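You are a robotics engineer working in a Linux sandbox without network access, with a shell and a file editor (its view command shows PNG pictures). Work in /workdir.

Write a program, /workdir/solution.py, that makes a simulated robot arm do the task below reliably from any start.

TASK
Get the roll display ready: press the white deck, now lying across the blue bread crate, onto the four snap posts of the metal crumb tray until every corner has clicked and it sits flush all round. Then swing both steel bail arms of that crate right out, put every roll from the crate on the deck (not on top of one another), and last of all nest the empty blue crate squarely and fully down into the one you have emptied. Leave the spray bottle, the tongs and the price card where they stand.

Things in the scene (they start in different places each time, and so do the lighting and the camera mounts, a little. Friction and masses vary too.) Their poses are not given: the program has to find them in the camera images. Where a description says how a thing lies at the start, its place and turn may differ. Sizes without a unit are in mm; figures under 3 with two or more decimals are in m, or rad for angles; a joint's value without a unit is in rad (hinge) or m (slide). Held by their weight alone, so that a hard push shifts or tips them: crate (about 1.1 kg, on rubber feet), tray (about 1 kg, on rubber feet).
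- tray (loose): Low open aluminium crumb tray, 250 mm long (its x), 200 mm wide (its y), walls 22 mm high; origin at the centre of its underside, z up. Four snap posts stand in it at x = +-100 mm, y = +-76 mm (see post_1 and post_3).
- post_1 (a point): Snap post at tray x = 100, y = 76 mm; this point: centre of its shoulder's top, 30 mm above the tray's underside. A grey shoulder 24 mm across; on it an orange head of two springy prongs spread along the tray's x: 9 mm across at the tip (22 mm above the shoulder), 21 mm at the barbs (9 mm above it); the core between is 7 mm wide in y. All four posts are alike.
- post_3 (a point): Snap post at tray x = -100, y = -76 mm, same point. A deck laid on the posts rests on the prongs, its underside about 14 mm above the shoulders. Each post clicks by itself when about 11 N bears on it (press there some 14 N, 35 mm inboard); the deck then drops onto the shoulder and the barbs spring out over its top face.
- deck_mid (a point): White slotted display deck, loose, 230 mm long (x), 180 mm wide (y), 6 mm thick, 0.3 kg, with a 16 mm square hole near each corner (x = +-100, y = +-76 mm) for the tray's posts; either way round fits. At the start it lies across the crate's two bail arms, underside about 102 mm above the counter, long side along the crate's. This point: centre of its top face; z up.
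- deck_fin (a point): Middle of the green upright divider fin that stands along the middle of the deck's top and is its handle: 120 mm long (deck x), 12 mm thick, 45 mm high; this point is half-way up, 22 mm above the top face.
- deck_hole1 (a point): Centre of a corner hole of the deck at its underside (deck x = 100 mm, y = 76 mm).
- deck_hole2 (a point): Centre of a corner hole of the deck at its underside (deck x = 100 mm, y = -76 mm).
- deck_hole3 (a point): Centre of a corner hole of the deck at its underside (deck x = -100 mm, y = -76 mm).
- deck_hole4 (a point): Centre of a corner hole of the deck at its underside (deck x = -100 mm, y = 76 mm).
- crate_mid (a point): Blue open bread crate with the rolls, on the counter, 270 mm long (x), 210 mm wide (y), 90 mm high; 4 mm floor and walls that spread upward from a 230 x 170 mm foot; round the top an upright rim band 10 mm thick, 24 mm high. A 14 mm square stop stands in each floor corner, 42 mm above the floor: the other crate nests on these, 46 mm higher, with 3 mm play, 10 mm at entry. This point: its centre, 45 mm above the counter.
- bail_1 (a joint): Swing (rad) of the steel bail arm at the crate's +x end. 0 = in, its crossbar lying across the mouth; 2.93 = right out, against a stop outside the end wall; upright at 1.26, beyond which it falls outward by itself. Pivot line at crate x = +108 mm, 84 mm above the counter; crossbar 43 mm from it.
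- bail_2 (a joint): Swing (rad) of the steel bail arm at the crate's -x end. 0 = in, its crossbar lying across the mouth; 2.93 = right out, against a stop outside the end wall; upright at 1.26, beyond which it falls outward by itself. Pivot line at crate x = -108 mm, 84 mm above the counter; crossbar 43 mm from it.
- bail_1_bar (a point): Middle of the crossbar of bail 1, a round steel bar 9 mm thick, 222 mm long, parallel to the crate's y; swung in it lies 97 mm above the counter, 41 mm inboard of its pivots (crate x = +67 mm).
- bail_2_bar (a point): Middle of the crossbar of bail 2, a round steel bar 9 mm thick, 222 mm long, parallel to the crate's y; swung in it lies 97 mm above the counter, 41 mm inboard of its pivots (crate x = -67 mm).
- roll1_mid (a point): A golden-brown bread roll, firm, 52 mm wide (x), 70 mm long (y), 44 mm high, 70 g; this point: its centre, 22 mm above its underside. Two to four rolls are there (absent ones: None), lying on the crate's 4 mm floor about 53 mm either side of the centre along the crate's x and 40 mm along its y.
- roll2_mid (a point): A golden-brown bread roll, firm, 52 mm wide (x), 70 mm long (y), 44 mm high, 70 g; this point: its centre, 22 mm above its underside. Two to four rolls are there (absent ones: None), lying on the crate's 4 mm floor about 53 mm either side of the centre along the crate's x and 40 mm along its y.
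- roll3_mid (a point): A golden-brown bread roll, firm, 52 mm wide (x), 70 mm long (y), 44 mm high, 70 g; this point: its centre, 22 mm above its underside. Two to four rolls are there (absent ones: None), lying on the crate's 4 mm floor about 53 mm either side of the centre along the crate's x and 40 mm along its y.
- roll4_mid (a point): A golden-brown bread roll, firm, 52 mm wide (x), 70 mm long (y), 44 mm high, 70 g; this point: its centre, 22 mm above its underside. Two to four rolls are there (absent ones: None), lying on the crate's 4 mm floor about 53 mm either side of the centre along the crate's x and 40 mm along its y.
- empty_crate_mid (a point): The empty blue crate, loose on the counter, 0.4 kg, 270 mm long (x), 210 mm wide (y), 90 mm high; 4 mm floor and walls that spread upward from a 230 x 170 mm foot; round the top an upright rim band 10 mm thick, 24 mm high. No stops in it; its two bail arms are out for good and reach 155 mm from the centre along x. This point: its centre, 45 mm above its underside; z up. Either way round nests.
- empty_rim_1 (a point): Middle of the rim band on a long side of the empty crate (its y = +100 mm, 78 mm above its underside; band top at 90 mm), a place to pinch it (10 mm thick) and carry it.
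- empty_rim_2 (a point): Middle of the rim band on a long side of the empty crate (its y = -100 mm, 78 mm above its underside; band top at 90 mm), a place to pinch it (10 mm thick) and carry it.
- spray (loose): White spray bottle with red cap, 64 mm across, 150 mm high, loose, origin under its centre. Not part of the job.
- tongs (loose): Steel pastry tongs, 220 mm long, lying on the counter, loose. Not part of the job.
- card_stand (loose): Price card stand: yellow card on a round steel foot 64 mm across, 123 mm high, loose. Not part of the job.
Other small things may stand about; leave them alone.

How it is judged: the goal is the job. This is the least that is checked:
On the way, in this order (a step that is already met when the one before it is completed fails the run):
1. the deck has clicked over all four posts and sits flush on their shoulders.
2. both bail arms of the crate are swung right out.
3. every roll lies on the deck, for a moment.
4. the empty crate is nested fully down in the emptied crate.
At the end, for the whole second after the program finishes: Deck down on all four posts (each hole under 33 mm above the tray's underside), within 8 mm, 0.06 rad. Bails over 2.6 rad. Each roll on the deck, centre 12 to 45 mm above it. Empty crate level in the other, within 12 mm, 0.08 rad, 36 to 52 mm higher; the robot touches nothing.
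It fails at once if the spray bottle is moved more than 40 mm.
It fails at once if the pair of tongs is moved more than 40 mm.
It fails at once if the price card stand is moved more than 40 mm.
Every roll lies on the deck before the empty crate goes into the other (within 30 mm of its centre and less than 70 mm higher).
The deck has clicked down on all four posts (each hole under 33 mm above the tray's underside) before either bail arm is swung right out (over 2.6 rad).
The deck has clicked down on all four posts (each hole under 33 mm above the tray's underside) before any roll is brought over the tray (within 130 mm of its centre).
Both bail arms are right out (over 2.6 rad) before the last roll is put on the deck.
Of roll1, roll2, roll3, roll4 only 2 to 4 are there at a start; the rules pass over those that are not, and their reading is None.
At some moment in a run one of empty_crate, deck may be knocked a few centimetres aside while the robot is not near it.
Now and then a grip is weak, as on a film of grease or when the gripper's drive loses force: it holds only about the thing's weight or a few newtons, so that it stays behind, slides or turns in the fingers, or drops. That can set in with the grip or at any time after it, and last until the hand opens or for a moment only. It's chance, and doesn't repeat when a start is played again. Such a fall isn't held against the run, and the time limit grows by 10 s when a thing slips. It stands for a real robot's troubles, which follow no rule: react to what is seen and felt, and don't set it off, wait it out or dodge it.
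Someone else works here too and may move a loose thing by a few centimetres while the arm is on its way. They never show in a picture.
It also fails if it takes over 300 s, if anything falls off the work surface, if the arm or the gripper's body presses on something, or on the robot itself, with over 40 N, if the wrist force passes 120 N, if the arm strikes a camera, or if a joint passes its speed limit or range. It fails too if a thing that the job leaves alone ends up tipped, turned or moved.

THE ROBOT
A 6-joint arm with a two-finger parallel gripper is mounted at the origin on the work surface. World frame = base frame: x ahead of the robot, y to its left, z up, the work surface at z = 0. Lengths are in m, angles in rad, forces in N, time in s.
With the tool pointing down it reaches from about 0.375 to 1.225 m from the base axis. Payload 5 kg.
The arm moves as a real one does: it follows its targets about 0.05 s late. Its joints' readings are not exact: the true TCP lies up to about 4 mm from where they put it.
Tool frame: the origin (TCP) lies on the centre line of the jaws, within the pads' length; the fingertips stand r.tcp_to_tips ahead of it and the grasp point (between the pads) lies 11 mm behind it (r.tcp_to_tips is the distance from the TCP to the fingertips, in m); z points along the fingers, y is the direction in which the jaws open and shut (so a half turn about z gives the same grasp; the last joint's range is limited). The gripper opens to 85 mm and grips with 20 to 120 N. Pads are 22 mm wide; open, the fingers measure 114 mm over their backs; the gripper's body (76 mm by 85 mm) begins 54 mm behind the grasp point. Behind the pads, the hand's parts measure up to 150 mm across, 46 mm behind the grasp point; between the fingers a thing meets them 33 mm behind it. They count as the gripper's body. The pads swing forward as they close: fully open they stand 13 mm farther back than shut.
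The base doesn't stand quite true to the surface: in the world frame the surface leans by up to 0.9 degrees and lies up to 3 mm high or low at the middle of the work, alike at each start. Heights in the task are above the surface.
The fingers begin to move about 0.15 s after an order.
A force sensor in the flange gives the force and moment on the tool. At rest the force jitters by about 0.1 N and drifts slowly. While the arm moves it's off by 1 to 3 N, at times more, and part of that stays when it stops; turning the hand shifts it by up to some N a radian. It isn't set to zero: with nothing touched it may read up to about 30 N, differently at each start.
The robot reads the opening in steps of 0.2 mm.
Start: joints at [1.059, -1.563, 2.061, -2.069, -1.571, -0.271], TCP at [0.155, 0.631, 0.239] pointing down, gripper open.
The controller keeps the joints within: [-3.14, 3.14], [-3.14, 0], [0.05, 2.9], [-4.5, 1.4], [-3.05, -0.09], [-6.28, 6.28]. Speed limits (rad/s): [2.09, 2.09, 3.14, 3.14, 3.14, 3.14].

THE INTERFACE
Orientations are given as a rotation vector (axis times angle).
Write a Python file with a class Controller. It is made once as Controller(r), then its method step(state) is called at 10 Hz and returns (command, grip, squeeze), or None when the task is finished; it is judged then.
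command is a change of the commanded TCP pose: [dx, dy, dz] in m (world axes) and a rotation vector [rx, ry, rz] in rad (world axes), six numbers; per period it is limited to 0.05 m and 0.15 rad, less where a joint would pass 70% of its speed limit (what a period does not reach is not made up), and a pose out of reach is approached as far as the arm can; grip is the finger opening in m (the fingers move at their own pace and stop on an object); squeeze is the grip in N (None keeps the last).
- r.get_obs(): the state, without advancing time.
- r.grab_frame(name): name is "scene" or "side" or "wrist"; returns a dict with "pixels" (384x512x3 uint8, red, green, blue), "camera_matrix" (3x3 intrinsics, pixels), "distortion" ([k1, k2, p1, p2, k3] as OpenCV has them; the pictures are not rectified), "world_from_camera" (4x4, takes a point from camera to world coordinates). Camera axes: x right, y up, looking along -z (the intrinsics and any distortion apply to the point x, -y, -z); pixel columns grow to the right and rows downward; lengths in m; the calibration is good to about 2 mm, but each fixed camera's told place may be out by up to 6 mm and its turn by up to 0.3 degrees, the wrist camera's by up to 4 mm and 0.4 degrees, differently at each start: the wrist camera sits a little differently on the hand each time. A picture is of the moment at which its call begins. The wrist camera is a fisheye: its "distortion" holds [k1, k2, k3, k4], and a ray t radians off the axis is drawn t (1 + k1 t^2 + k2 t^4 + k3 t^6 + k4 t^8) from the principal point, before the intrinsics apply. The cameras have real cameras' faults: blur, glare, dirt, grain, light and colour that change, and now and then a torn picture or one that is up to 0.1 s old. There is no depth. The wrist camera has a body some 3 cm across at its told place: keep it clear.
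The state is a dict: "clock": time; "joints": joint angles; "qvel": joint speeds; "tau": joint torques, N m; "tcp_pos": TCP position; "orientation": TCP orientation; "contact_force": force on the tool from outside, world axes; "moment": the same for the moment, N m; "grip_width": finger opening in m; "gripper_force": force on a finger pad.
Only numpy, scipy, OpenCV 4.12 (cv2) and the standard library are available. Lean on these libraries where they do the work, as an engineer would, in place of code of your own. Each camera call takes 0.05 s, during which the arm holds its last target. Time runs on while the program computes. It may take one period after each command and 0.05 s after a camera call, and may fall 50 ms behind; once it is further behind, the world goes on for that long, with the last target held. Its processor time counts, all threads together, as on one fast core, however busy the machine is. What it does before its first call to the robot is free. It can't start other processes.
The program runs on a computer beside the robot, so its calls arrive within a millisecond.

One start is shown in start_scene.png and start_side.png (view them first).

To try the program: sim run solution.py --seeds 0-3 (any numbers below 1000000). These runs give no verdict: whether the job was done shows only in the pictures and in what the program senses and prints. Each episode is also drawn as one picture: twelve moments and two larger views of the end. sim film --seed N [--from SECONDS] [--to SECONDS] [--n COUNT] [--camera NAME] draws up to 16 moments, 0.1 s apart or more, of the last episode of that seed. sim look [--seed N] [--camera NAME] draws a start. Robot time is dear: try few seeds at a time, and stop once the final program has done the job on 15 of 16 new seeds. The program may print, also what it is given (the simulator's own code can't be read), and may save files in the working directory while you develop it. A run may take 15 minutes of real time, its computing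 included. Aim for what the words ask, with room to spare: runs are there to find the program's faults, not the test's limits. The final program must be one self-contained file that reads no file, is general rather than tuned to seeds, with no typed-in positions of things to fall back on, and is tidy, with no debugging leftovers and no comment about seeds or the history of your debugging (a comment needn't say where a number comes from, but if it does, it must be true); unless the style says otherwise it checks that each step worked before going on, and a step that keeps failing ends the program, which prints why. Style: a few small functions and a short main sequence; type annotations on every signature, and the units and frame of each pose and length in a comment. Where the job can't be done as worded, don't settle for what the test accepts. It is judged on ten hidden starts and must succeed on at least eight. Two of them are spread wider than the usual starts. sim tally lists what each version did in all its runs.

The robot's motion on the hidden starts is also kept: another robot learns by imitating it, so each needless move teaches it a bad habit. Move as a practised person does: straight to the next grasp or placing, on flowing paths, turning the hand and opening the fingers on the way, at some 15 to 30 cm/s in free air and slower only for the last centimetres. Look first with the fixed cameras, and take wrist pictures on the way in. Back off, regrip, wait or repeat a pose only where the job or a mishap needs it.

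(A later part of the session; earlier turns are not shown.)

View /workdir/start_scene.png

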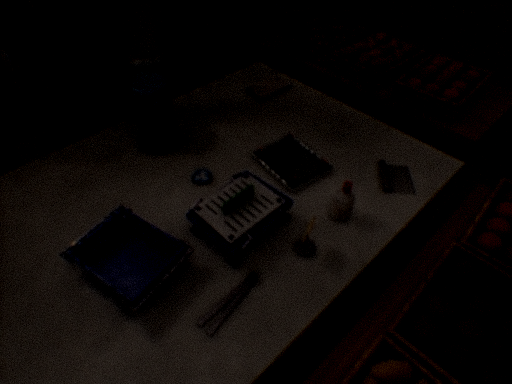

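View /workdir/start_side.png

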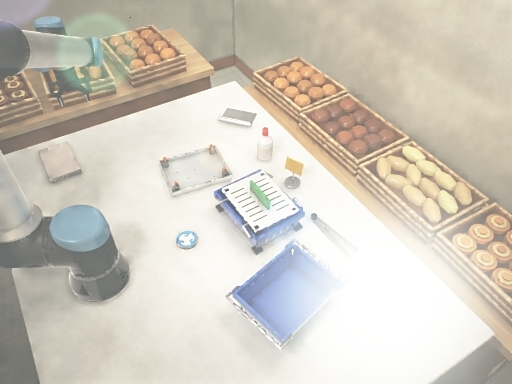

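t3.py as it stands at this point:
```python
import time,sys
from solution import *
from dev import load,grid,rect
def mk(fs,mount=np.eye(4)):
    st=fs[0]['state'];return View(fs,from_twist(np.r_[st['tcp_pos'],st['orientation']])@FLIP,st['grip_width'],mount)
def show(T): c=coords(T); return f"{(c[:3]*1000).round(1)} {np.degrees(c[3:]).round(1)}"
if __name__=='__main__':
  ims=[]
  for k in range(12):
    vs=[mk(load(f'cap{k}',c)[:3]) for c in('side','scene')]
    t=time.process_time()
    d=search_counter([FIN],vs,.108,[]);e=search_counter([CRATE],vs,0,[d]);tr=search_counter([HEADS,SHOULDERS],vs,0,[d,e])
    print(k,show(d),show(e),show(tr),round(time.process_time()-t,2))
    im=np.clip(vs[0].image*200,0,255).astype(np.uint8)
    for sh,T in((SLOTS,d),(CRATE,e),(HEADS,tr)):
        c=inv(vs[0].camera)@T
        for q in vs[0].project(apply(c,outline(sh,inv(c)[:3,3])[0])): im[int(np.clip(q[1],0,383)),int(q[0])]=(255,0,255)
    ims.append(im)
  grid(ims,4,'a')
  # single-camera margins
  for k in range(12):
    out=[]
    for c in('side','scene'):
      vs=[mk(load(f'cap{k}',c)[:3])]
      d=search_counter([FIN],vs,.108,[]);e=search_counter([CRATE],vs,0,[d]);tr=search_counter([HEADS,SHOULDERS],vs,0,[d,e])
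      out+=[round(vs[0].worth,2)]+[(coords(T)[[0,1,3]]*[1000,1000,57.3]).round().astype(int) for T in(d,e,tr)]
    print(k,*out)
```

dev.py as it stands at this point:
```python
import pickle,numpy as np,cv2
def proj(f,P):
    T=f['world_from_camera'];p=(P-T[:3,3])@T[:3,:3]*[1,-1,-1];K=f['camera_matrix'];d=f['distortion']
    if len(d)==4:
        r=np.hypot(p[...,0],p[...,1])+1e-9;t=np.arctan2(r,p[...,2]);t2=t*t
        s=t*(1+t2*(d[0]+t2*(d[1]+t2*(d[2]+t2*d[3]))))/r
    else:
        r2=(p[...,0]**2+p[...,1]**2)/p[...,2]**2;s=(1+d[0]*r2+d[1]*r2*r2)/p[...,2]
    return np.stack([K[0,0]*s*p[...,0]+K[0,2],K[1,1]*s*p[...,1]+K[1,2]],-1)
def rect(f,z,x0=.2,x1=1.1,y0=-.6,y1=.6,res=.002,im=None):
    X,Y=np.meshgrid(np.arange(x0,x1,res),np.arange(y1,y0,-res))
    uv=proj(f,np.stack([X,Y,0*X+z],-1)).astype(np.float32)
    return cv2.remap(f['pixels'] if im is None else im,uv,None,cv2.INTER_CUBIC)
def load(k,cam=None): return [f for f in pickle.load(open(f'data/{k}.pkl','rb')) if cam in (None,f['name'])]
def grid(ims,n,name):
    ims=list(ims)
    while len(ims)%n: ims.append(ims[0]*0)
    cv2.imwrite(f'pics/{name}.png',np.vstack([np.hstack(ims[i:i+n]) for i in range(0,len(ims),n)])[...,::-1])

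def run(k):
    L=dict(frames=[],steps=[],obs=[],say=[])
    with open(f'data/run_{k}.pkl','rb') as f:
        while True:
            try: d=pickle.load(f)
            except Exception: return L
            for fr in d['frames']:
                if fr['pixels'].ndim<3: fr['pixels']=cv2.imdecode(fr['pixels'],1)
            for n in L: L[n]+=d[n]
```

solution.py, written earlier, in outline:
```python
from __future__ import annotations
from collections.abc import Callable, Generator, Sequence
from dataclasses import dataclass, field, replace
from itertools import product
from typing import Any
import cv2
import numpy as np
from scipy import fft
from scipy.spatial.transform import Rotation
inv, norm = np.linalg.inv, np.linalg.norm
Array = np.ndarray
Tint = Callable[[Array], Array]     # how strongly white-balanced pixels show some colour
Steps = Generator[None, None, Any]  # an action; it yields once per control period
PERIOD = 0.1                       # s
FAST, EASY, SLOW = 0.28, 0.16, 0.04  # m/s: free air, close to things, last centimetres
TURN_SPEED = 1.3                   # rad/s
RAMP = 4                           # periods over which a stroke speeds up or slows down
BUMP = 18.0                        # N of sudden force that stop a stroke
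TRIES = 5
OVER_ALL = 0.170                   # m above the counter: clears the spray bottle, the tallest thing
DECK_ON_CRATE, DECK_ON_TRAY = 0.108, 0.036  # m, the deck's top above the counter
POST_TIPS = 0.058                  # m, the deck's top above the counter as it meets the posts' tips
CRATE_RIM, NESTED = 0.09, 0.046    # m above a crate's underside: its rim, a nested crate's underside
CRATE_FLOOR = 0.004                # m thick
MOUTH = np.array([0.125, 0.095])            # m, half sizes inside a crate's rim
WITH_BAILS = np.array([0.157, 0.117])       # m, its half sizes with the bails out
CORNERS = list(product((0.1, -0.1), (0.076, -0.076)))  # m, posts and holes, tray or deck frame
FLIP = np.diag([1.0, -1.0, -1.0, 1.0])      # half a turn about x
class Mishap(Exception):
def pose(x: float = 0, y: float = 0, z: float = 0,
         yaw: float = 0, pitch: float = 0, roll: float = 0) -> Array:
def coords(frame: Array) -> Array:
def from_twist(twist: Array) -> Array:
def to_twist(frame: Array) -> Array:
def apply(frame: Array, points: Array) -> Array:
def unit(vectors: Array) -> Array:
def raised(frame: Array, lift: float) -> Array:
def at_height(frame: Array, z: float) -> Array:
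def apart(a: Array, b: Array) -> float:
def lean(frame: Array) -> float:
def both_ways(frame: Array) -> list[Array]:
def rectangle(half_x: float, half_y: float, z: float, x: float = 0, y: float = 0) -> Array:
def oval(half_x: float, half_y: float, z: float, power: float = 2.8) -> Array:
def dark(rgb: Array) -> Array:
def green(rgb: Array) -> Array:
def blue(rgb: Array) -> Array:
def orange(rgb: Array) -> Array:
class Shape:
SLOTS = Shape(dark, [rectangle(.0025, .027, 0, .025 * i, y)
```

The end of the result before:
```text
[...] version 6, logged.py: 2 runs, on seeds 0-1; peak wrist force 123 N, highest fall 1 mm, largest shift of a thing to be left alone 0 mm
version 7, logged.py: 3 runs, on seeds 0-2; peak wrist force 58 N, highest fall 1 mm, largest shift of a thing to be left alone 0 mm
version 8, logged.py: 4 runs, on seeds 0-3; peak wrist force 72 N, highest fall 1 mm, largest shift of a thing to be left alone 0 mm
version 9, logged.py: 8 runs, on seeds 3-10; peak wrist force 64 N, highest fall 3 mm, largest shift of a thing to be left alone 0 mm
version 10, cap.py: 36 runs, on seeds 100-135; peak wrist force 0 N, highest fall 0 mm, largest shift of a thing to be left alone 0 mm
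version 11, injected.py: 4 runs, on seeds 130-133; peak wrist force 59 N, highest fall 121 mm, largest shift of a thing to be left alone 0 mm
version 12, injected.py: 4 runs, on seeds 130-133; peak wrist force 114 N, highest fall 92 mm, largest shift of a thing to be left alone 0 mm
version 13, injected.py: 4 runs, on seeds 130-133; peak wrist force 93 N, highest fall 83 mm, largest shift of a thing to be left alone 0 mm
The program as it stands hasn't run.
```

```bash
cd /workdir && cat inject.py; cat lg.py; cat dr.py; sed -n 310,332p solution.py; python3 lg.py a7ab 20 90 s | ./sq | awk 'NR%3==0' | cut -c1-200 | head -150
```

```text

_Logged=Controller
class Controller(_Logged):
    def __init__(s,r):
        super().__init__(r); g=np.random.default_rng(int(hashlib.md5(s.r0).hexdigest()[:6],16)+SALT)
        s.when={id(SLOTS):[g.integers(4,24)],id(ROLL):[g.integers(4,20),g.integers(10,20)],id(CRATE):[g.integers(4,24)]}
        s.when={k:(v if k in map(id,WHICH) else []) for k,v in s.when.items()}
        s.n=0; s.open=0; s.last=None
    def step(s,st):
        out=super().step(st); h=s.job.held
        if h is not s.last: s.n=0; s.last=h
        if h and s.when.get(id(h.shape)):
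            s.n+=1
            if s.n==s.when[id(h.shape)][0]:
                s.when[id(h.shape)].pop(0); s.open=3; s.w=st['grip_width']+.012; print(f"{st['clock']:.1f} INJECT drop at",st['tcp_pos'].round(3))
        if s.open and out: s.open-=1; return out[0],s.w,out[2]
        return out
import sys,pickle,numpy as np
from solution import coords
np.set_printoptions(suppress=True,linewidth=200)
L=__import__('dev').run(sys.argv[1]);a,b=float(sys.argv[2]),float(sys.argv[3])
def c(T): return '-' if T is None else str((coords(T)*[1e3,1e3,1e3,57.3,57.3,57.3]).round(1))
ev=[]
for s in L['steps']:
    st=s['st']
    if 'o' not in sys.argv[4:]: ev.append((st['clock'],f"{(st['tcp_pos']*1e3).round(1)} tgt {(s['target']*[1e3,1e3,1e3,57.3,57.3,57.3]).round(1)} F {s['force'].round(1)} w {st['grip_width']*1e3:.1f} g {st['gripper_force']:.0f} {s['where']} {c(s['held']) if 'h' in sys.argv[4:] else ''}"))
for o in L['obs']:
    f=L['frames'][o['i']]
    if 's' not in sys.argv[4:]: ev.append((f['state']['clock']+.001,f"   #{o['i']} {o['shape']} single {c(o['single'])} -> {c(o['after'])} sh {o['share']:.2f} n {o['n']} sure {int(o['sure'])} odd {int(o['odd'])} dt {o['dt']:.3f}"))
for t,e in sorted(ev,key=lambda e:e[0]):
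    if a<=t<=b: print(f'{t:.2f}',e)
import sys,pickle
from solution import *
from t3 import mk,show
from dev import grid
SH=dict(deck=SLOTS,tray=HEADS,crate=CRATE,roll=ROLL,roll1=ROLLS[1],roll2=ROLLS[2])
def view_of(L,o):
    v=mk([L['frames'][o['i']]],o['mount']); v.clear=np.unpackbits(o['clear']).reshape(384,512).astype(np.float32); return v
def draw(shape,view,T,size=500,txt=''):
    c=inv(view.camera)@T
    P,_=outline(shape,inv(c)[:3,3]); uv=view.project(apply(c,P))
    im=np.clip(view.image*220,0,255).astype(np.uint8); im[view.clear==0,0]=120
    m=(uv.min(0)+uv.max(0))/2; s=size/(np.ptp(uv,axis=0).max()*1.3+20)
    A=np.array([[s,0,size/2-s*m[0]],[0,s,size/2-s*m[1]]]); im=cv2.warpAffine(im,A,(size,size),flags=cv2.INTER_CUBIC)
    for q in uv*s+A[:,2]: cv2.circle(im,(int(q[0]),int(q[1])),1,(255,0,255),-1)
    cv2.putText(im,txt,(5,20),0,.6,(255,0,0),2)
    return im
if __name__=='__main__':
    L=__import__('dev').run(sys.argv[1]); ids=list(map(int,sys.argv[2:]))
    grid([draw(SH[o['shape']],view_of(L,o),o['after'] if o['single'] is None else o['single'],txt=f"{o['i']} {o['share']:.2f}") for o in L['obs'] if o['i'] in ids],3,'a')
    """A thing, where it is believed to be, and the pictures that say so."""
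    shape: Shape
    frame: Array
    play: Array                                 # doubt about that pose, as a twist (m, rad)
    sightings: list[Sighting] = field(default_factory=list)
    odd: Sighting | None = None                 # the last sighting, if it disagreed
    misses: int = 0                             # pictures in a row that did not show it
    sure: bool = False                          # the last picture confirmed the pose

    def __post_init__(self) -> None:
        self.expected = self.frame


def outline(shape: Shape, eye: Array) -> tuple[Array, Array]:
    """Points on the shape's outline as seen from `eye`, and its tangents (m, thing's frame)."""
    starts, sides = [], []
    for part in shape.parts:
        rays = part - eye
        axes = np.linalg.svd(unit(rays).mean(axis=0)[None])[2][::-1]
        axes *= np.sign(axes[2] @ rays.mean(axis=0))
        axes[0] *= np.linalg.det(axes)
        local = rays @ axes.T
        flat = np.float32(local[:, :2] / np.maximum(local[:, 2:], 1e-3))
20.30 [642.1 -58.6 164.9] tgt [654.5 -28.6 159.7 177.6 -0. 10.9] F [0.6 -0.3 3. ] w 67.7 g 0 /take_roll/reach/move/run 
20.70 [667.5 2.7 154.6] tgt [674.7 21.2 151.8 178. -0. 8.9] F [-0.2 -0.9 2.4] w 72.0 g 0 /take_roll/reach 
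21.15 [676.4 25.5 143.7] tgt [675.9 23. 128.1 178.2 -0. 8.9] F [-0.1 0.2 2.7] w 72.0 g 0 /take_roll/reach/move/run 
21.50 [675.8 19.1 104. ] tgt [675.4 15.7 82.6 178.5 -0. 9. ] F [-0.6 -1.7 3.2] w 72.0 g 0 /take_roll/reach/move/run 
21.85 [675.2 12.7 63.7] tgt [675.2 10.4 48.7 178.7 -0. 9. ] F [0. 0.2 2.8] w 72.0 g 0 /take_roll/reach/move/run 
22.15 [675. 8.2 34.6] tgt [675.1 6.9 26.5 178.7 -0. 9. ] F [-0.3 -0.1 3.6] w 72.0 g 0 /take_roll/reach/run 
22.45 [675. 6.5 23.8] tgt [675.1 6.5 24. 178.7 -0. 9. ] F [0.8 0.2 1.8] w 66.2 g 0 /take_roll/pinch/grip 
22.75 [674.9 7.1 27.2] tgt [675.2 9.5 43.3 178.7 -0. 9. ] F [-0.2 -0.2 1. ] w 55.1 g 26 /take_roll/move/run 
23.05 [675.1 14.7 76. ] tgt [675.4 20.7 113.9 178.7 -0. 9. ] F [0.7 0.4 1.6] w 55.1 g 26 /take_roll/move/run 
23.35 [669.5 37.8 140.6] tgt [656.9 64.3 152.5 167.6 -0.1 7.8] F [1.3 -2.1 0.8] w 55.1 g 26 /lay_roll/move/run 
23.65 [637.9 103.1 152.6] tgt [619.6 139.5 152.5 145.5 -0.2 5.6] F [1.1 -1.5 1.9] w 55.1 g 26 /lay_roll/move/run 
23.95 [600.6 178.3 152.6] tgt [582.3 214.7 152.6 123.3 -0.4 3.4] F [0.5 -3.2 2.9] w 67.0 g 0 /lay_roll/move/run 
24.30 [563.5 253.5 152.8] tgt [545.3 289.8 152.9 101. -0.5 1.1] F [3.4 -5. 2.3] w 67.0 g 0 /lay_roll/move/run 
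24.65 [526.3 328.3 153.1] tgt [507.9 364.7 153.2 89.7 -0.6 -0. ] F [1.1 -5. 3. ] w 73.6 g 0 /lay_roll/move/run 
25.00 [498.1 384. 153.3] tgt [501.3 378.2 153.3 89.8 -0.6 -0. ] F [-0.5 -3.2 2.6] w 20.9 g 0 back_off/grip 
25.30 [501.3 378.2 153.3] tgt [501.3 378.2 157.2 89.8 -0.6 -0. ] F [0.7 -4.1 2.7] w 48.0 g 0 back_off 
25.60 [501.1 378.2 171. ] tgt [503.3 371.9 189.6 89.8 -0.5 -0. ] F [0.9 -5.1 2.2] w 48.6 g 0 /find_roll/look_from_above/move/run 
25.90 [511. 349.1 204.3] tgt [522.1 315. 212.5 89.8 -0.4 -0. ] F [-0.4 -4. 2.3] w 48.6 g 0 /find_roll/look_from_above/move/run 
26.20 [535.1 275.9 220.3] tgt [547.1 239.1 227.5 89.8 -0.3 -0. ] F [-1.1 -3.5 3.8] w 48.6 g 0 /find_roll/look_from_above/move/run 
26.50 [560.1 199.9 235.3] tgt [572.1 163.1 242.5 89.8 -0.1 -0. ] F [0.1 -4.4 2.3] w 48.6 g 0 /find_roll/look_from_above/move/run 
26.80 [585.1 124. 250.3] tgt [597.1 87.2 257.5 89.8 0. -0. ] F [0.5 -4.4 2.8] w 48.6 g 0 /find_roll/look_from_above/move/run 
27.10 [610.1 48.1 265.3] tgt [622. 11.3 272.5 89.8 0. -0. ] F [0.8 -4.8 1.5] w 48.6 g 0 /find_roll/look_from_above/move/run 
27.40 [630.7 -14.8 277.7] tgt [634.5 -26.6 280. 89.8 0. -0. ] F [0.3 -5.7 2.5] w 48.6 g 0 /find_roll/look_from_above/run 
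27.82 [629.7 -13.1 280. ] tgt [620.2 12.8 280. 89.8 0. -0. ] F [0.5 -6.1 3. ] w 48.6 g 0 /find_roll/look_from_above/move/run 
28.12 [605.7 53.5 280. ] tgt [591.6 91.7 280. 89.8 0. -0. ] F [0.3 -5.8 2.5] w 48.6 g 0 /find_roll/look_from_above/move/run 
28.43 [581.8 118.9 280. ] tgt [577.3 131.2 280. 89.8 0. 0. ] F [0.1 -5.2 2.4] w 48.6 g 0 /find_roll/look_from_above/run 
28.77 [572.5 144.8 280. ] tgt [563. 170.7 280. 89.8 0. 0. ] F [2. -5.4 2.7] w 48.6 g 0 /find_roll/look_from_above/move/run 
29.07 [548.4 211.4 280. ] tgt [534.4 249.6 280. 89.8 0. 0. ] F [-0.9 -4.5 2.8] w 48.6 g 0 /find_roll/look_from_above/move/run 
29.38 [524.6 276.7 280. ] tgt [520.1 289.1 280. 89.8 0. 0. ] F [0.8 -5.9 3.1] w 48.6 g 0 /find_roll/look_from_above/run 
29.73 [512.7 288.9 280. ] tgt [505.7 288.6 280. 89.8 0. 0. ] F [0.9 -4.5 2.8] w 48.6 g 0 /find_roll/look_from_above/run 
30.07 [501.9 288.4 280. ] tgt [503. 288.5 280. 89.8 0. 0. ] F [-0.3 -5.3 2.6] w 48.6 g 0 back_off/grip 
30.38 [503.1 288.5 280. ] tgt [505.6 282.4 280. 89.8 0. 0. ] F [0.3 -4.7 2. ] w 60.7 g 0 /find_roll/look_from_above/move/run 
30.68 [514.7 260.6 280. ] tgt [528.3 227.9 280. 89.8 0. 0. ] F [-0.4 -4.1 2.2] w 60.7 g 0 /find_roll/look_from_above/move/run 
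30.98 [544.1 190.5 280. ] tgt [558.6 155.2 280. 89.8 0. 0. ] F [-0.1 -4.3 3.9] w 60.7 g 0 /find_roll/look_from_above/move/run 
31.27 [574.4 117.7 280. ] tgt [589. 82.4 280. 89.8 0. 0. ] F [0.9 -3.5 1.9] w 60.7 g 0 /find_roll/look_from_above/move/run 
31.57 [604.7 45. 280. ] tgt [619.3 9.7 280. 89.8 0. 0. ] F [-0.3 -5.1 2.7] w 60.7 g 0 /find_roll/look_from_above/move/run 
31.88 [629.7 -15.3 280. ] tgt [634.4 -26.7 280. 89.8 0. 0. ] F [0.5 -4.7 2.8] w 60.7 g 0 /find_roll/look_from_above/run 
32.34 [629.6 -13.1 280. ] tgt [620.1 12.7 280. 89.8 0. 0. ] F [-0.1 -5.3 2.4] w 60.7 g 0 /find_roll/look_from_above/move/run 
32.64 [605.4 53.4 280. ] tgt [591.3 91.5 280. 89.8 0. 0. ] F [1.5 -5. 2.9] w 60.7 g 0 /find_roll/look_from_above/move/run 
32.94 [581.4 118.7 280. ] tgt [576.9 130.9 280. 89.8 0. 0. ] F [1.2 -5.3 3.1] w 60.7 g 0 /find_roll/look_from_above/run 
33.36 [572.1 144.5 280. ] tgt [562.6 170.3 280. 89.8 0. 0. ] F [-0.2 -6. 3.2] w 60.7 g 0 /find_roll/look_from_above/move/run 
33.66 [547.9 210.9 280. ] tgt [533.8 249.1 280. 89.8 0. 0. ] F [1.7 -5.3 3.2] w 60.7 g 0 /find_roll/look_from_above/move/run 
33.96 [523.9 276.2 280. ] tgt [519.5 288.5 280. 89.8 0. 0. ] F [0.1 -5. 1.8] w 60.7 g 0 /find_roll/look_from_above/run 
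34.31 [512.3 288.5 280. ] tgt [505.5 288.4 280. 89.8 0. 0. ] F [-0.1 -4.7 2.8] w 60.7 g 0 /find_roll/look_from_above/run 
34.73 [502.8 285.8 278.4] tgt [511.6 273.3 270.2 84.4 -0. 1.4] F [-0.5 -4.2 3. ] w 60.7 g 0 /take_roll/reach/move/run 
35.03 [530.2 247.5 253.4] tgt [550.9 217.9 234.1 64.7 -0.2 6.5] F [-0.4 -5.6 3.1] w 64.0 g 0 /take_roll/reach/move/run 
35.33 [573.2 186.8 213.8] tgt [593.8 157.4 194.7 43.1 -0.3 12. ] F [-1.9 -4.6 2.9] w 64.0 g 0 /take_roll/reach/move/run 
35.73 [610.4 129.7 176.8] tgt [610.1 117.3 168.5 32.4 -0.3 5.2] F [-1.8 -6.2 2.8] w 64.0 g 0 /take_roll/reach/confirm 
36.18 [605.2 110.6 163.2] tgt [605.8 106.2 154.4 43.3 -0.5 10. ] F [-2.5 -5.3 2.5] w 64.0 g 0 /take_roll/reach/move/run 
36.58 [604.2 108.4 137.5] tgt [601.6 111. 118.1 43.3 -0.5 10. ] F [-2. -6.5 2.9] w 64.0 g 0 /take_roll/reach/move/run 
36.98 [600.2 112.8 104.6] tgt [599.4 113.7 98.3 43.3 -0.5 10. ] F [-2.9 -6. 3. ] w 64.0 g 0 /take_roll/reach/confirm 
37.43 [599.4 113.7 98.3] tgt [599.4 113.7 98.3 43.3 -0.5 10. ] F [-2.3 -5.8 2.3] w 64.0 g 0 /take_roll/reach/confirm 
37.88 [599.4 113.7 98.3] tgt [599.4 113.7 98.3 43.3 -0.5 10. ] F [-2.3 -5.7 2.5] w 64.0 g 0 /take_roll/reach/confirm 
38.23 [599. 113.9 98.1] tgt [599.4 113.7 98.3 38.8 -0.2 6.1] F [-3.1 -5.3 3.2] w 69.7 g 0 back_off/grip 
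38.53 [599.2 113.7 105.6] tgt [599.4 113.7 120.1 38.8 -0.2 6.1] F [-2.6 -5.8 1.8] w 76.1 g 0 back_off 
38.83 [599.4 113.6 142.5] tgt [599.4 113.7 163.7 38.8 -0.2 6.1] F [-2.5 -5.3 2. ] w 76.1 g 0 back_off 
39.13 [598.5 110.7 186.4] tgt [594.1 97.6 208.4 38.8 -0.1 4.6] F [-3. -6.1 2.4] w 76.1 g 0 /find_roll/look_from_above/move/run 
39.43 [585.3 70. 232.8] tgt [575. 38.9 256. 38.8 -0. 0.5] F [-2.5 -5.2 3. ] w 76.1 g 0 /find_roll/look_from_above/move/run 
39.73 [568. 17. 272.7] tgt [564.6 6.9 280. 38.8 0. 0. ] F [-2.3 -5.4 2.9] w 76.1 g 0 /find_roll/look_from_above/run 
40.19 [559.7 20.5 280. ] tgt [550.2 46.3 280. 38.8 0. 0. ] F [-2.2 -6.5 3.4] w 76.1 g 0 /find_roll/look_from_above/move/run 
40.49 [535.5 86.9 280. ] tgt [521.4 125. 280. 38.8 0. 0. ] F [-2.3 -8. 3.4] w 76.1 g 0 /find_roll/look_from_above/move/run 
40.79 [511.5 152.1 280. ] tgt [507. 164.3 280. 38.8 0. 0. ] F [-3.1 -6.2 2.7] w 76.1 g 0 /find_roll/look_from_above/run 
41.22 [502.1 177.9 280. ] tgt [492.6 203.7 280. 38.8 0. 0. ] F [-1.5 -6.3 3.6] w 76.1 g 0 /find_roll/look_from_above/move/run 
41.52 [477.9 244.2 280. ] tgt [463.8 282.4 280. 38.8 0. 0. ] F [-2.7 -7.1 2.5] w 76.1 g 0 /find_roll/look_from_above/move/run 
41.82 [453.9 309.4 280. ] tgt [449.4 321.8 280. 38.8 0. 0. ] F [-1.6 -5.4 2. ] w 76.1 g 0 /find_roll/look_from_above/run 
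42.17 [453.2 308.5 280. ] tgt [460.3 283.3 280. 38.8 0. 0. ] F [-2.9 -5.5 3.5] w 76.1 g 0 /find_roll/look_from_above/move/run 
42.47 [471.8 243.7 280. ] tgt [482.3 206.4 280. 38.8 0. 0. ] F [-2.2 -5.8 2.6] w 76.1 g 0 /find_roll/look_from_above/move/run 
42.77 [493.8 166.7 280. ] tgt [504.3 129.5 280. 38.8 0. 0. ] F [-2.9 -6.2 3.1] w 76.1 g 0 /find_roll/look_from_above/move/run 
43.07 [514.8 93.2 280. ] tgt [520.8 71.8 280. 38.8 0. 0. ] F [-2.3 -6.8 3. ] w 76.1 g 0 /find_roll/look_from_above/run 
43.42 [522.7 66.2 280. ] tgt [521.9 68. 280. 34.3 -0.5 -3.9] F [-1.7 -5.7 3.3] w 76.1 g 0 back_off/grip 
43.72 [523.5 65.7 279.9] tgt [531.5 54.2 280. 34.3 -0.3 -2.4] F [-3.7 -5.6 3.5] w 85.1 g 0 /find_roll/look_from_above/move/run 
44.02 [546.3 32.8 280. ] tgt [557.1 17.2 280. 34.3 0. 0. ] F [-2.9 -5.3 3.5] w 85.1 g 0 /find_roll/look_from_above/run 
44.47 [559.1 16. 280. ] tgt [553.1 32.2 280. 34.3 0. 0. ] F [-2.8 -6.9 2.2] w 85.1 g 0 /find_roll/look_from_above/move/run 
44.77 [540.9 66.1 280. ] tgt [526.7 104.4 280. 34.3 0. 0. ] F [-2.6 -6.9 2.5] w 85.1 g 0 /find_roll/look_from_above/move/run 
45.07 [513.1 141.5 280. ] tgt [505. 163.4 280. 34.3 0. 0. ] F [-3.4 -5.7 2.7] w 85.1 g 0 /find_roll/look_from_above/run 
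45.42 [501.3 173.6 280. ] tgt [495.4 189.6 280. 34.3 0. 0. ] F [-3.5 -6.4 2.5] w 85.1 g 0 /find_roll/look_from_above/move/run 
45.72 [483.2 223.5 280. ] tgt [469. 261.8 280. 34.3 0. 0. ] F [-2.2 -6.1 2.2] w 85.1 g 0 /find_roll/look_from_above/move/run 
46.02 [455.4 298.9 280. ] tgt [447.3 320.8 280. 34.3 0. 0. ] F [-2.8 -6.2 3.9] w 85.1 g 0 /find_roll/look_from_above/run 
46.50 [445.9 324. 280. ] tgt [450.4 308.1 280. 34.3 0. 0. ] F [-3.7 -5.6 3. ] w 85.1 g 0 /find_roll/look_from_above/move/run 
46.80 [460.1 275.1 280. ] tgt [470.7 237.6 280. 34.3 0. 0. ] F [-2.9 -5.2 2.9] w 85.1 g 0 /find_roll/look_from_above/move/run 
47.10 [482.2 198. 280. ] tgt [492.7 160.7 280. 34.3 0. 0. ] F [-3.1 -5.3 2.5] w 85.1 g 0 /find_roll/look_from_above/move/run 
47.40 [504.2 121.1 280. ] tgt [512.9 90.2 280. 34.3 0. 0. ] F [-3.3 -5.9 2.7] w 85.1 g 0 /find_roll/look_from_above/run 
47.70 [517.7 73.7 280. ] tgt [517.7 73.7 280. 29.9 -0.5 -3.9] F [-2.8 -5.7 2.7] w 85.1 g 0 back_off/grip
```

```bash
cd /workdir && cat > fr.py <<'E'
import sys,numpy as np,cv2
from solution import *
from t3 import mk
import dev
L=dev.run(sys.argv[1]); ims=[]
for t in map(float,sys.argv[2:]):
    i=min(range(len(L['frames'])),key=lambda i:abs(L['frames'][i]['state']['clock']-t))
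    im=np.ascontiguousarray(L['frames'][i]['pixels']).copy(); cv2.putText(im,f"{i} {L['frames'][i]['state']['clock']:.1f}",(5,20),0,.6,(255,0,0),2); ims.append(im)
dev.grid(ims,3,'a')
E
python3 fr.py a7ab 27.6 28.6 29.6 36.2 37.4 40; cp pics/a.png pics/a1.png; python3 lg.py 4815 18 80 s | ./sq | grep -n -B6 -A1 back_off/grip | cut -c1-170 | grep -v "back_off/grip.*back_off" | head -120
```

View /workdir/pics/a1.png

```text
56-24.05 [570.6 261.3 153.2] tgt [574.9 301.6 153.7 102.3 0.1 0.8] F [1.6 0.2 3.6] w 56.8 g 25 /lay_roll/move/run 
57-24.20 [573.6 289. 153.4] tgt [577.2 322.4 150.4 98.9 0.1 0.3] F [0.5 -1.5 2.7] w 68.3 g 0 /lay_roll/move/run 
58-24.30 [576.5 312.9 152.2] tgt [578.8 336.2 143.5 97.2 0.1 -0. ] F [1. 0.6 4.5] w 68.9 g 0 /lay_roll/move/run 
59-24.40 [578.3 330.1 147. ] tgt [579.6 343.1 133.1 97.3 0.1 -0. ] F [0.8 0.4 3.6] w 68.9 g 0 /lay_roll/move/run 
60-24.50 [579.4 340.2 138.1] tgt [579.6 343.1 119.1 97.3 0.1 -0. ] F [2.8 1.6 4.4] w 62.9 g 0 /lay_roll/move/run 
61-24.60 [579.8 343.4 125.7] tgt [579.6 343. 105.1 97.3 0.1 -0. ] F [2.9 1.1 4.7] w 48.2 g 0 /lay_roll/move/run 
62:24.70 [579.6 343.2 111.5] tgt [579.6 343.2 111.5 97.3 0.1 -0. ] F [1.9 0.7 3.7] w 33.0 g 0 back_off/grip 
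63:24.80 [578.7 342.8 107.4] tgt [579.6 343.2 111.5 97.3 0.1 -0. ] F [1.9 0.1 1.9] w 18.0 g 0 back_off/grip 
64:24.90 [579.7 343.2 111.5] tgt [579.6 343.2 111.5 97.3 0.1 -0. ] F [1.9 0.7 4.2] w 16.4 g 0 back_off/grip 
65:25.00 [579.7 343.2 111.5] tgt [579.6 343.2 111.5 97.3 0.1 -0. ] F [1.9 1. 3.7] w 31.4 g 0 back_off/grip 
66-25.10 [579.6 343.2 111.5] tgt [579.6 343.2 115.2 97.3 0.1 -0. ] F [1.7 1. 3.8] w 44.5 g 0 back_off 
--
149-34.12 [514.4 119.3 155.7] tgt [508.7 158.8 154.6 49.4 -0. 5.1] F [2.9 -1.9 3. ] w 54.5 g 26 /lay_roll/move/run 
150-34.23 [510.6 146.3 155. ] tgt [505. 185.9 153.9 57. 0. 4.3] F [3. 0.9 4. ] w 54.5 g 26 /lay_roll/move/run 
151-34.38 [506.9 173.6 154.2] tgt [501.3 213. 153.2 64.6 0.1 3.5] F [2.8 -1.8 4.2] w 66.0 g 0 /lay_roll/move/run 
152-34.48 [503.3 200.5 153.6] tgt [498.5 239.6 153.1 72. 0.1 2.7] F [2. -0.1 2.6] w 66.6 g 0 /lay_roll/move/run 
153-34.62 [500. 227.5 153.1] tgt [495.8 266.2 153. 79.4 0.1 1.9] F [2.7 -2.8 3.3] w 66.6 g 0 /lay_roll/move/run 
154-34.73 [497.3 254. 153.1] tgt [493. 292.9 153. 86.8 0.1 1.1] F [2.8 0.2 2.7] w 60.7 g 0 /lay_roll/move/run 
155:34.88 [494.4 280.8 152.9] tgt [494.4 280.8 152.9 83.5 0.1 1.4] F [3.1 -1.1 3.6] w 38.3 g 0 back_off/grip 
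156:34.98 [493.6 286.8 153. ] tgt [494.4 280.8 152.9 83.5 0.1 1.4] F [1.5 2.5 2.8] w 23.2 g 0 back_off/grip 
157:35.08 [494.4 281. 152.9] tgt [494.4 280.8 152.9 83.5 0.1 1.4] F [1.8 0.5 3.7] w 21.7 g 0 back_off/grip 
158:35.17 [494.4 280.7 152.9] tgt [494.4 280.8 152.9 83.5 0.1 1.4] F [1.4 0.7 4.1] w 36.5 g 0 back_off/grip 
159-35.27 [494.4 280.8 152.9] tgt [494.4 280.8 156.9 83.5 0.1 1.4] F [1.7 1. 4.2] w 49.8 g 0 back_off 
--
334-54.62 [514.2 149. 96. ] tgt [514.1 149. 117.8 87.9 0.1 -0.6] F [1.8 -5.2 -7.2] w 0.0 g 0 back_off 
335-54.73 [514.2 149. 111. ] tgt [514.1 149. 132.8 87.9 0.1 -0.6] F [1.3 -6.1 -6.6] w 0.0 g 0 back_off 
336-54.83 [514.2 149. 126. ] tgt [514.1 149. 147.7 87.9 0.1 -0.6] F [1.4 -6.2 -5.9] w 0.0 g 0 back_off 
337-54.92 [514.2 149. 140.9] tgt [514.1 149. 162.6 87.9 0.1 -0.6] F [0.2 -7. -7.4] w 0.0 g 0 back_off 
338-55.02 [514.2 149. 155.9] tgt [514.1 149. 177.6 87.9 0.1 -0.6] F [-0.1 -5.7 -6.3] w 0.0 g 0 back_off 
339-55.12 [514.2 149. 170.8] tgt [516.2 143.2 188.4 87.9 0.1 -0.6] F [0.6 -6. -6.8] w 0.0 g 0 /step_back/carry/move/run 
340:55.23 [515.4 145.9 183.7] tgt [515.8 144.5 186. 81.8 0. -0.6] F [0.5 -5.9 -6.3] w 0.0 g 0 back_off/grip 
341:55.33 [516.6 143.9 187.9] tgt [515.4 145.9 183.7 75.6 -0.1 -0.6] F [1. -7.8 -5.8] w 0.0 g 0 back_off/grip 
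342:55.42 [515.7 145.3 185. ] tgt [515.4 145.9 183.7 75.6 -0.1 -0.6] F [0.8 -6.8 -5.9] w 5.9 g 0 back_off/grip 
343:55.52 [515.3 145.9 183.6] tgt [515.4 145.9 183.7 75.6 -0.1 -0.6] F [1.2 -6.5 -6.1] w 20.7 g 0 back_off/grip 
344-55.62 [515.4 145.9 183.7] tgt [515.4 145.9 185.7 75.6 -0.1 -0.6] F [1.1 -6.7 -6.7] w 34.4 g 0 back_off 
--
396-61.39 [529.6 148.1 136.5] tgt [529.6 148. 118.5 98.2 0.1 -0. ] F [0.6 -5.8 -6.1] w 72.0 g 0 /take_roll/reach/move/run 
397-61.54 [529.9 148. 124.9] tgt [529.6 147.9 105.2 98.3 0.1 -0. ] F [0.5 -4.9 -6.4] w 72.0 g 0 /take_roll/reach/move/run 
398-61.64 [529.7 147.9 111.3] tgt [529.6 147.9 91.8 98.4 0.1 -0. ] F [0.3 -5.9 -6.6] w 72.0 g 0 /take_roll/reach/move/run 
399-61.79 [530. 147.9 98. ] tgt [529.7 147.8 80.8 98.4 0.1 -0. ] F [0.8 -5.3 -4.5] w 72.0 g 0 /take_roll/reach/move/run 
400-61.89 [529.7 147.8 85.8] tgt [529.7 147.8 72.2 98.4 0.1 -0. ] F [0.7 -6.1 -5.8] w 72.0 g 0 /take_roll/reach/move/run 
401-61.99 [529.8 147.9 76.1] tgt [529.7 147.8 66. 98.4 0.1 -0. ] F [0.7 -1.7 -2.2] w 72.0 g 2 /take_roll/reach/move/run 
402:62.09 [532.2 147.8 70.9] tgt [530.9 147.8 68.5 92.3 0.1 -0.2] F [-22.4 -4.9 86.3] w 72.0 g 47 back_off/grip 
403:62.19 [535. 148. 71.3] tgt [532.2 147.8 70.9 86.1 0.1 -0.4] F [0.1 1.4 41.8] w 72.2 g 27 back_off/grip 
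404:62.29 [533.3 148. 71.4] tgt [532.2 147.8 70.9 86.1 0.1 -0.4] F [-0.5 -1.3 -8. ] w 77.7 g 2 back_off/grip 
405-62.39 [532.3 148. 71.1] tgt [532.2 147.8 74.5 86.1 0.1 -0.4] F [1.7 -2.6 -7.3] w 83.8 g 2 back_off 
--
448-67.09 [528.3 183.3 280. ] tgt [526.8 148.4 280. 86.1 0. 0. ] F [2. -5.6 -5. ] w 84.0 g 0 /find_roll/look_from_above/move/run 
449-67.19 [527.4 160.3 280. ] tgt [525.7 122.5 280. 86.1 0. 0. ] F [0.3 -5.3 -5.7] w 84.0 g 0 /find_roll/look_from_above/move/run 
450-67.29 [526.3 134.3 280. ] tgt [524.6 96.6 280. 86.1 0. 0. ] F [1. -6.8 -6.3] w 84.0 g 0 /find_roll/look_from_above/move/run 
451-67.39 [525.2 108.3 280. ] tgt [523.8 77.1 280. 86.1 0. 0. ] F [1.3 -6.1 -6. ] w 84.0 g 0 /find_roll/look_from_above/run 
452-67.49 [524.3 85.8 280. ] tgt [523.3 64.2 280. 86.1 0. 0. ] F [1.1 -6.7 -6. ] w 84.0 g 0 /find_roll/look_from_above/run 
453-67.59 [523.6 69.8 280. ] tgt [523. 57.7 280. 86.1 0. 0. ] F [0.9 -6.1 -4.9] w 84.0 g 0 /find_roll/look_from_above/run 
454:67.69 [523.2 60.4 280. ] tgt [523.1 59. 280. 80. -0. 0. ] F [0.8 -6.2 -5.3] w 84.0 g 0 back_off/grip 
455-67.92 [523.1 58.4 280. ] tgt [523.2 60.4 280. 73.8 -0. 0. ] F [0.3 -6.3 -6.4] w 84.0 g 0 back_off 
--
486-71.33 [509.3 186.7 280. ] tgt [507.8 151.8 280. 73.8 0. 0. ] F [0.6 -6.4 -5.6] w 85.1 g 0 /find_roll/look_from_above/move/run 
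487-71.43 [508.4 163.7 280. ] tgt [506.7 125.9 280. 73.8 0. 0. ] F [1.1 -5.1 -6.4] w 85.1 g 0 /find_roll/look_from_above/move/run 
488-71.53 [507.3 137.6 280. ] tgt [505.6 99.9 280. 73.8 0. 0. ] F [1. -5. -6.] w 85.1 g 0 /find_roll/look_from_above/move/run 
489-71.63 [506.2 111.7 280. ] tgt [504.8 80.5 280. 73.8 0. 0. ] F [0.4 -6.6 -6.2] w 85.1 g 0 /find_roll/look_from_above/run 
490-71.73 [505.2 89.2 280. ] tgt [504.3 67.5 280. 73.8 0. 0. ] F [0.2 -6.6 -6.8] w 85.1 g 0 /find_roll/look_from_above/run 
491-71.83 [504.5 73.2 280. ] tgt [504. 61. 280. 73.8 0. 0. ] F [1.1 -6.1 -5.8] w 85.1 g 0 /find_roll/look_from_above/run 
492:71.93 [504.2 63.8 280. ] tgt [504.1 62.4 280. 67.6 -0. -0. ] F [0.2 -6. -6.1] w 85.1 g 0 back_off/grip 
493-72.16 [504. 61.7 280. ] tgt [504.2 63.8 280. 61.5 -0. -0. ] F [0.4 -6.1 -6.4] w 85.1 g 0 back_off
```

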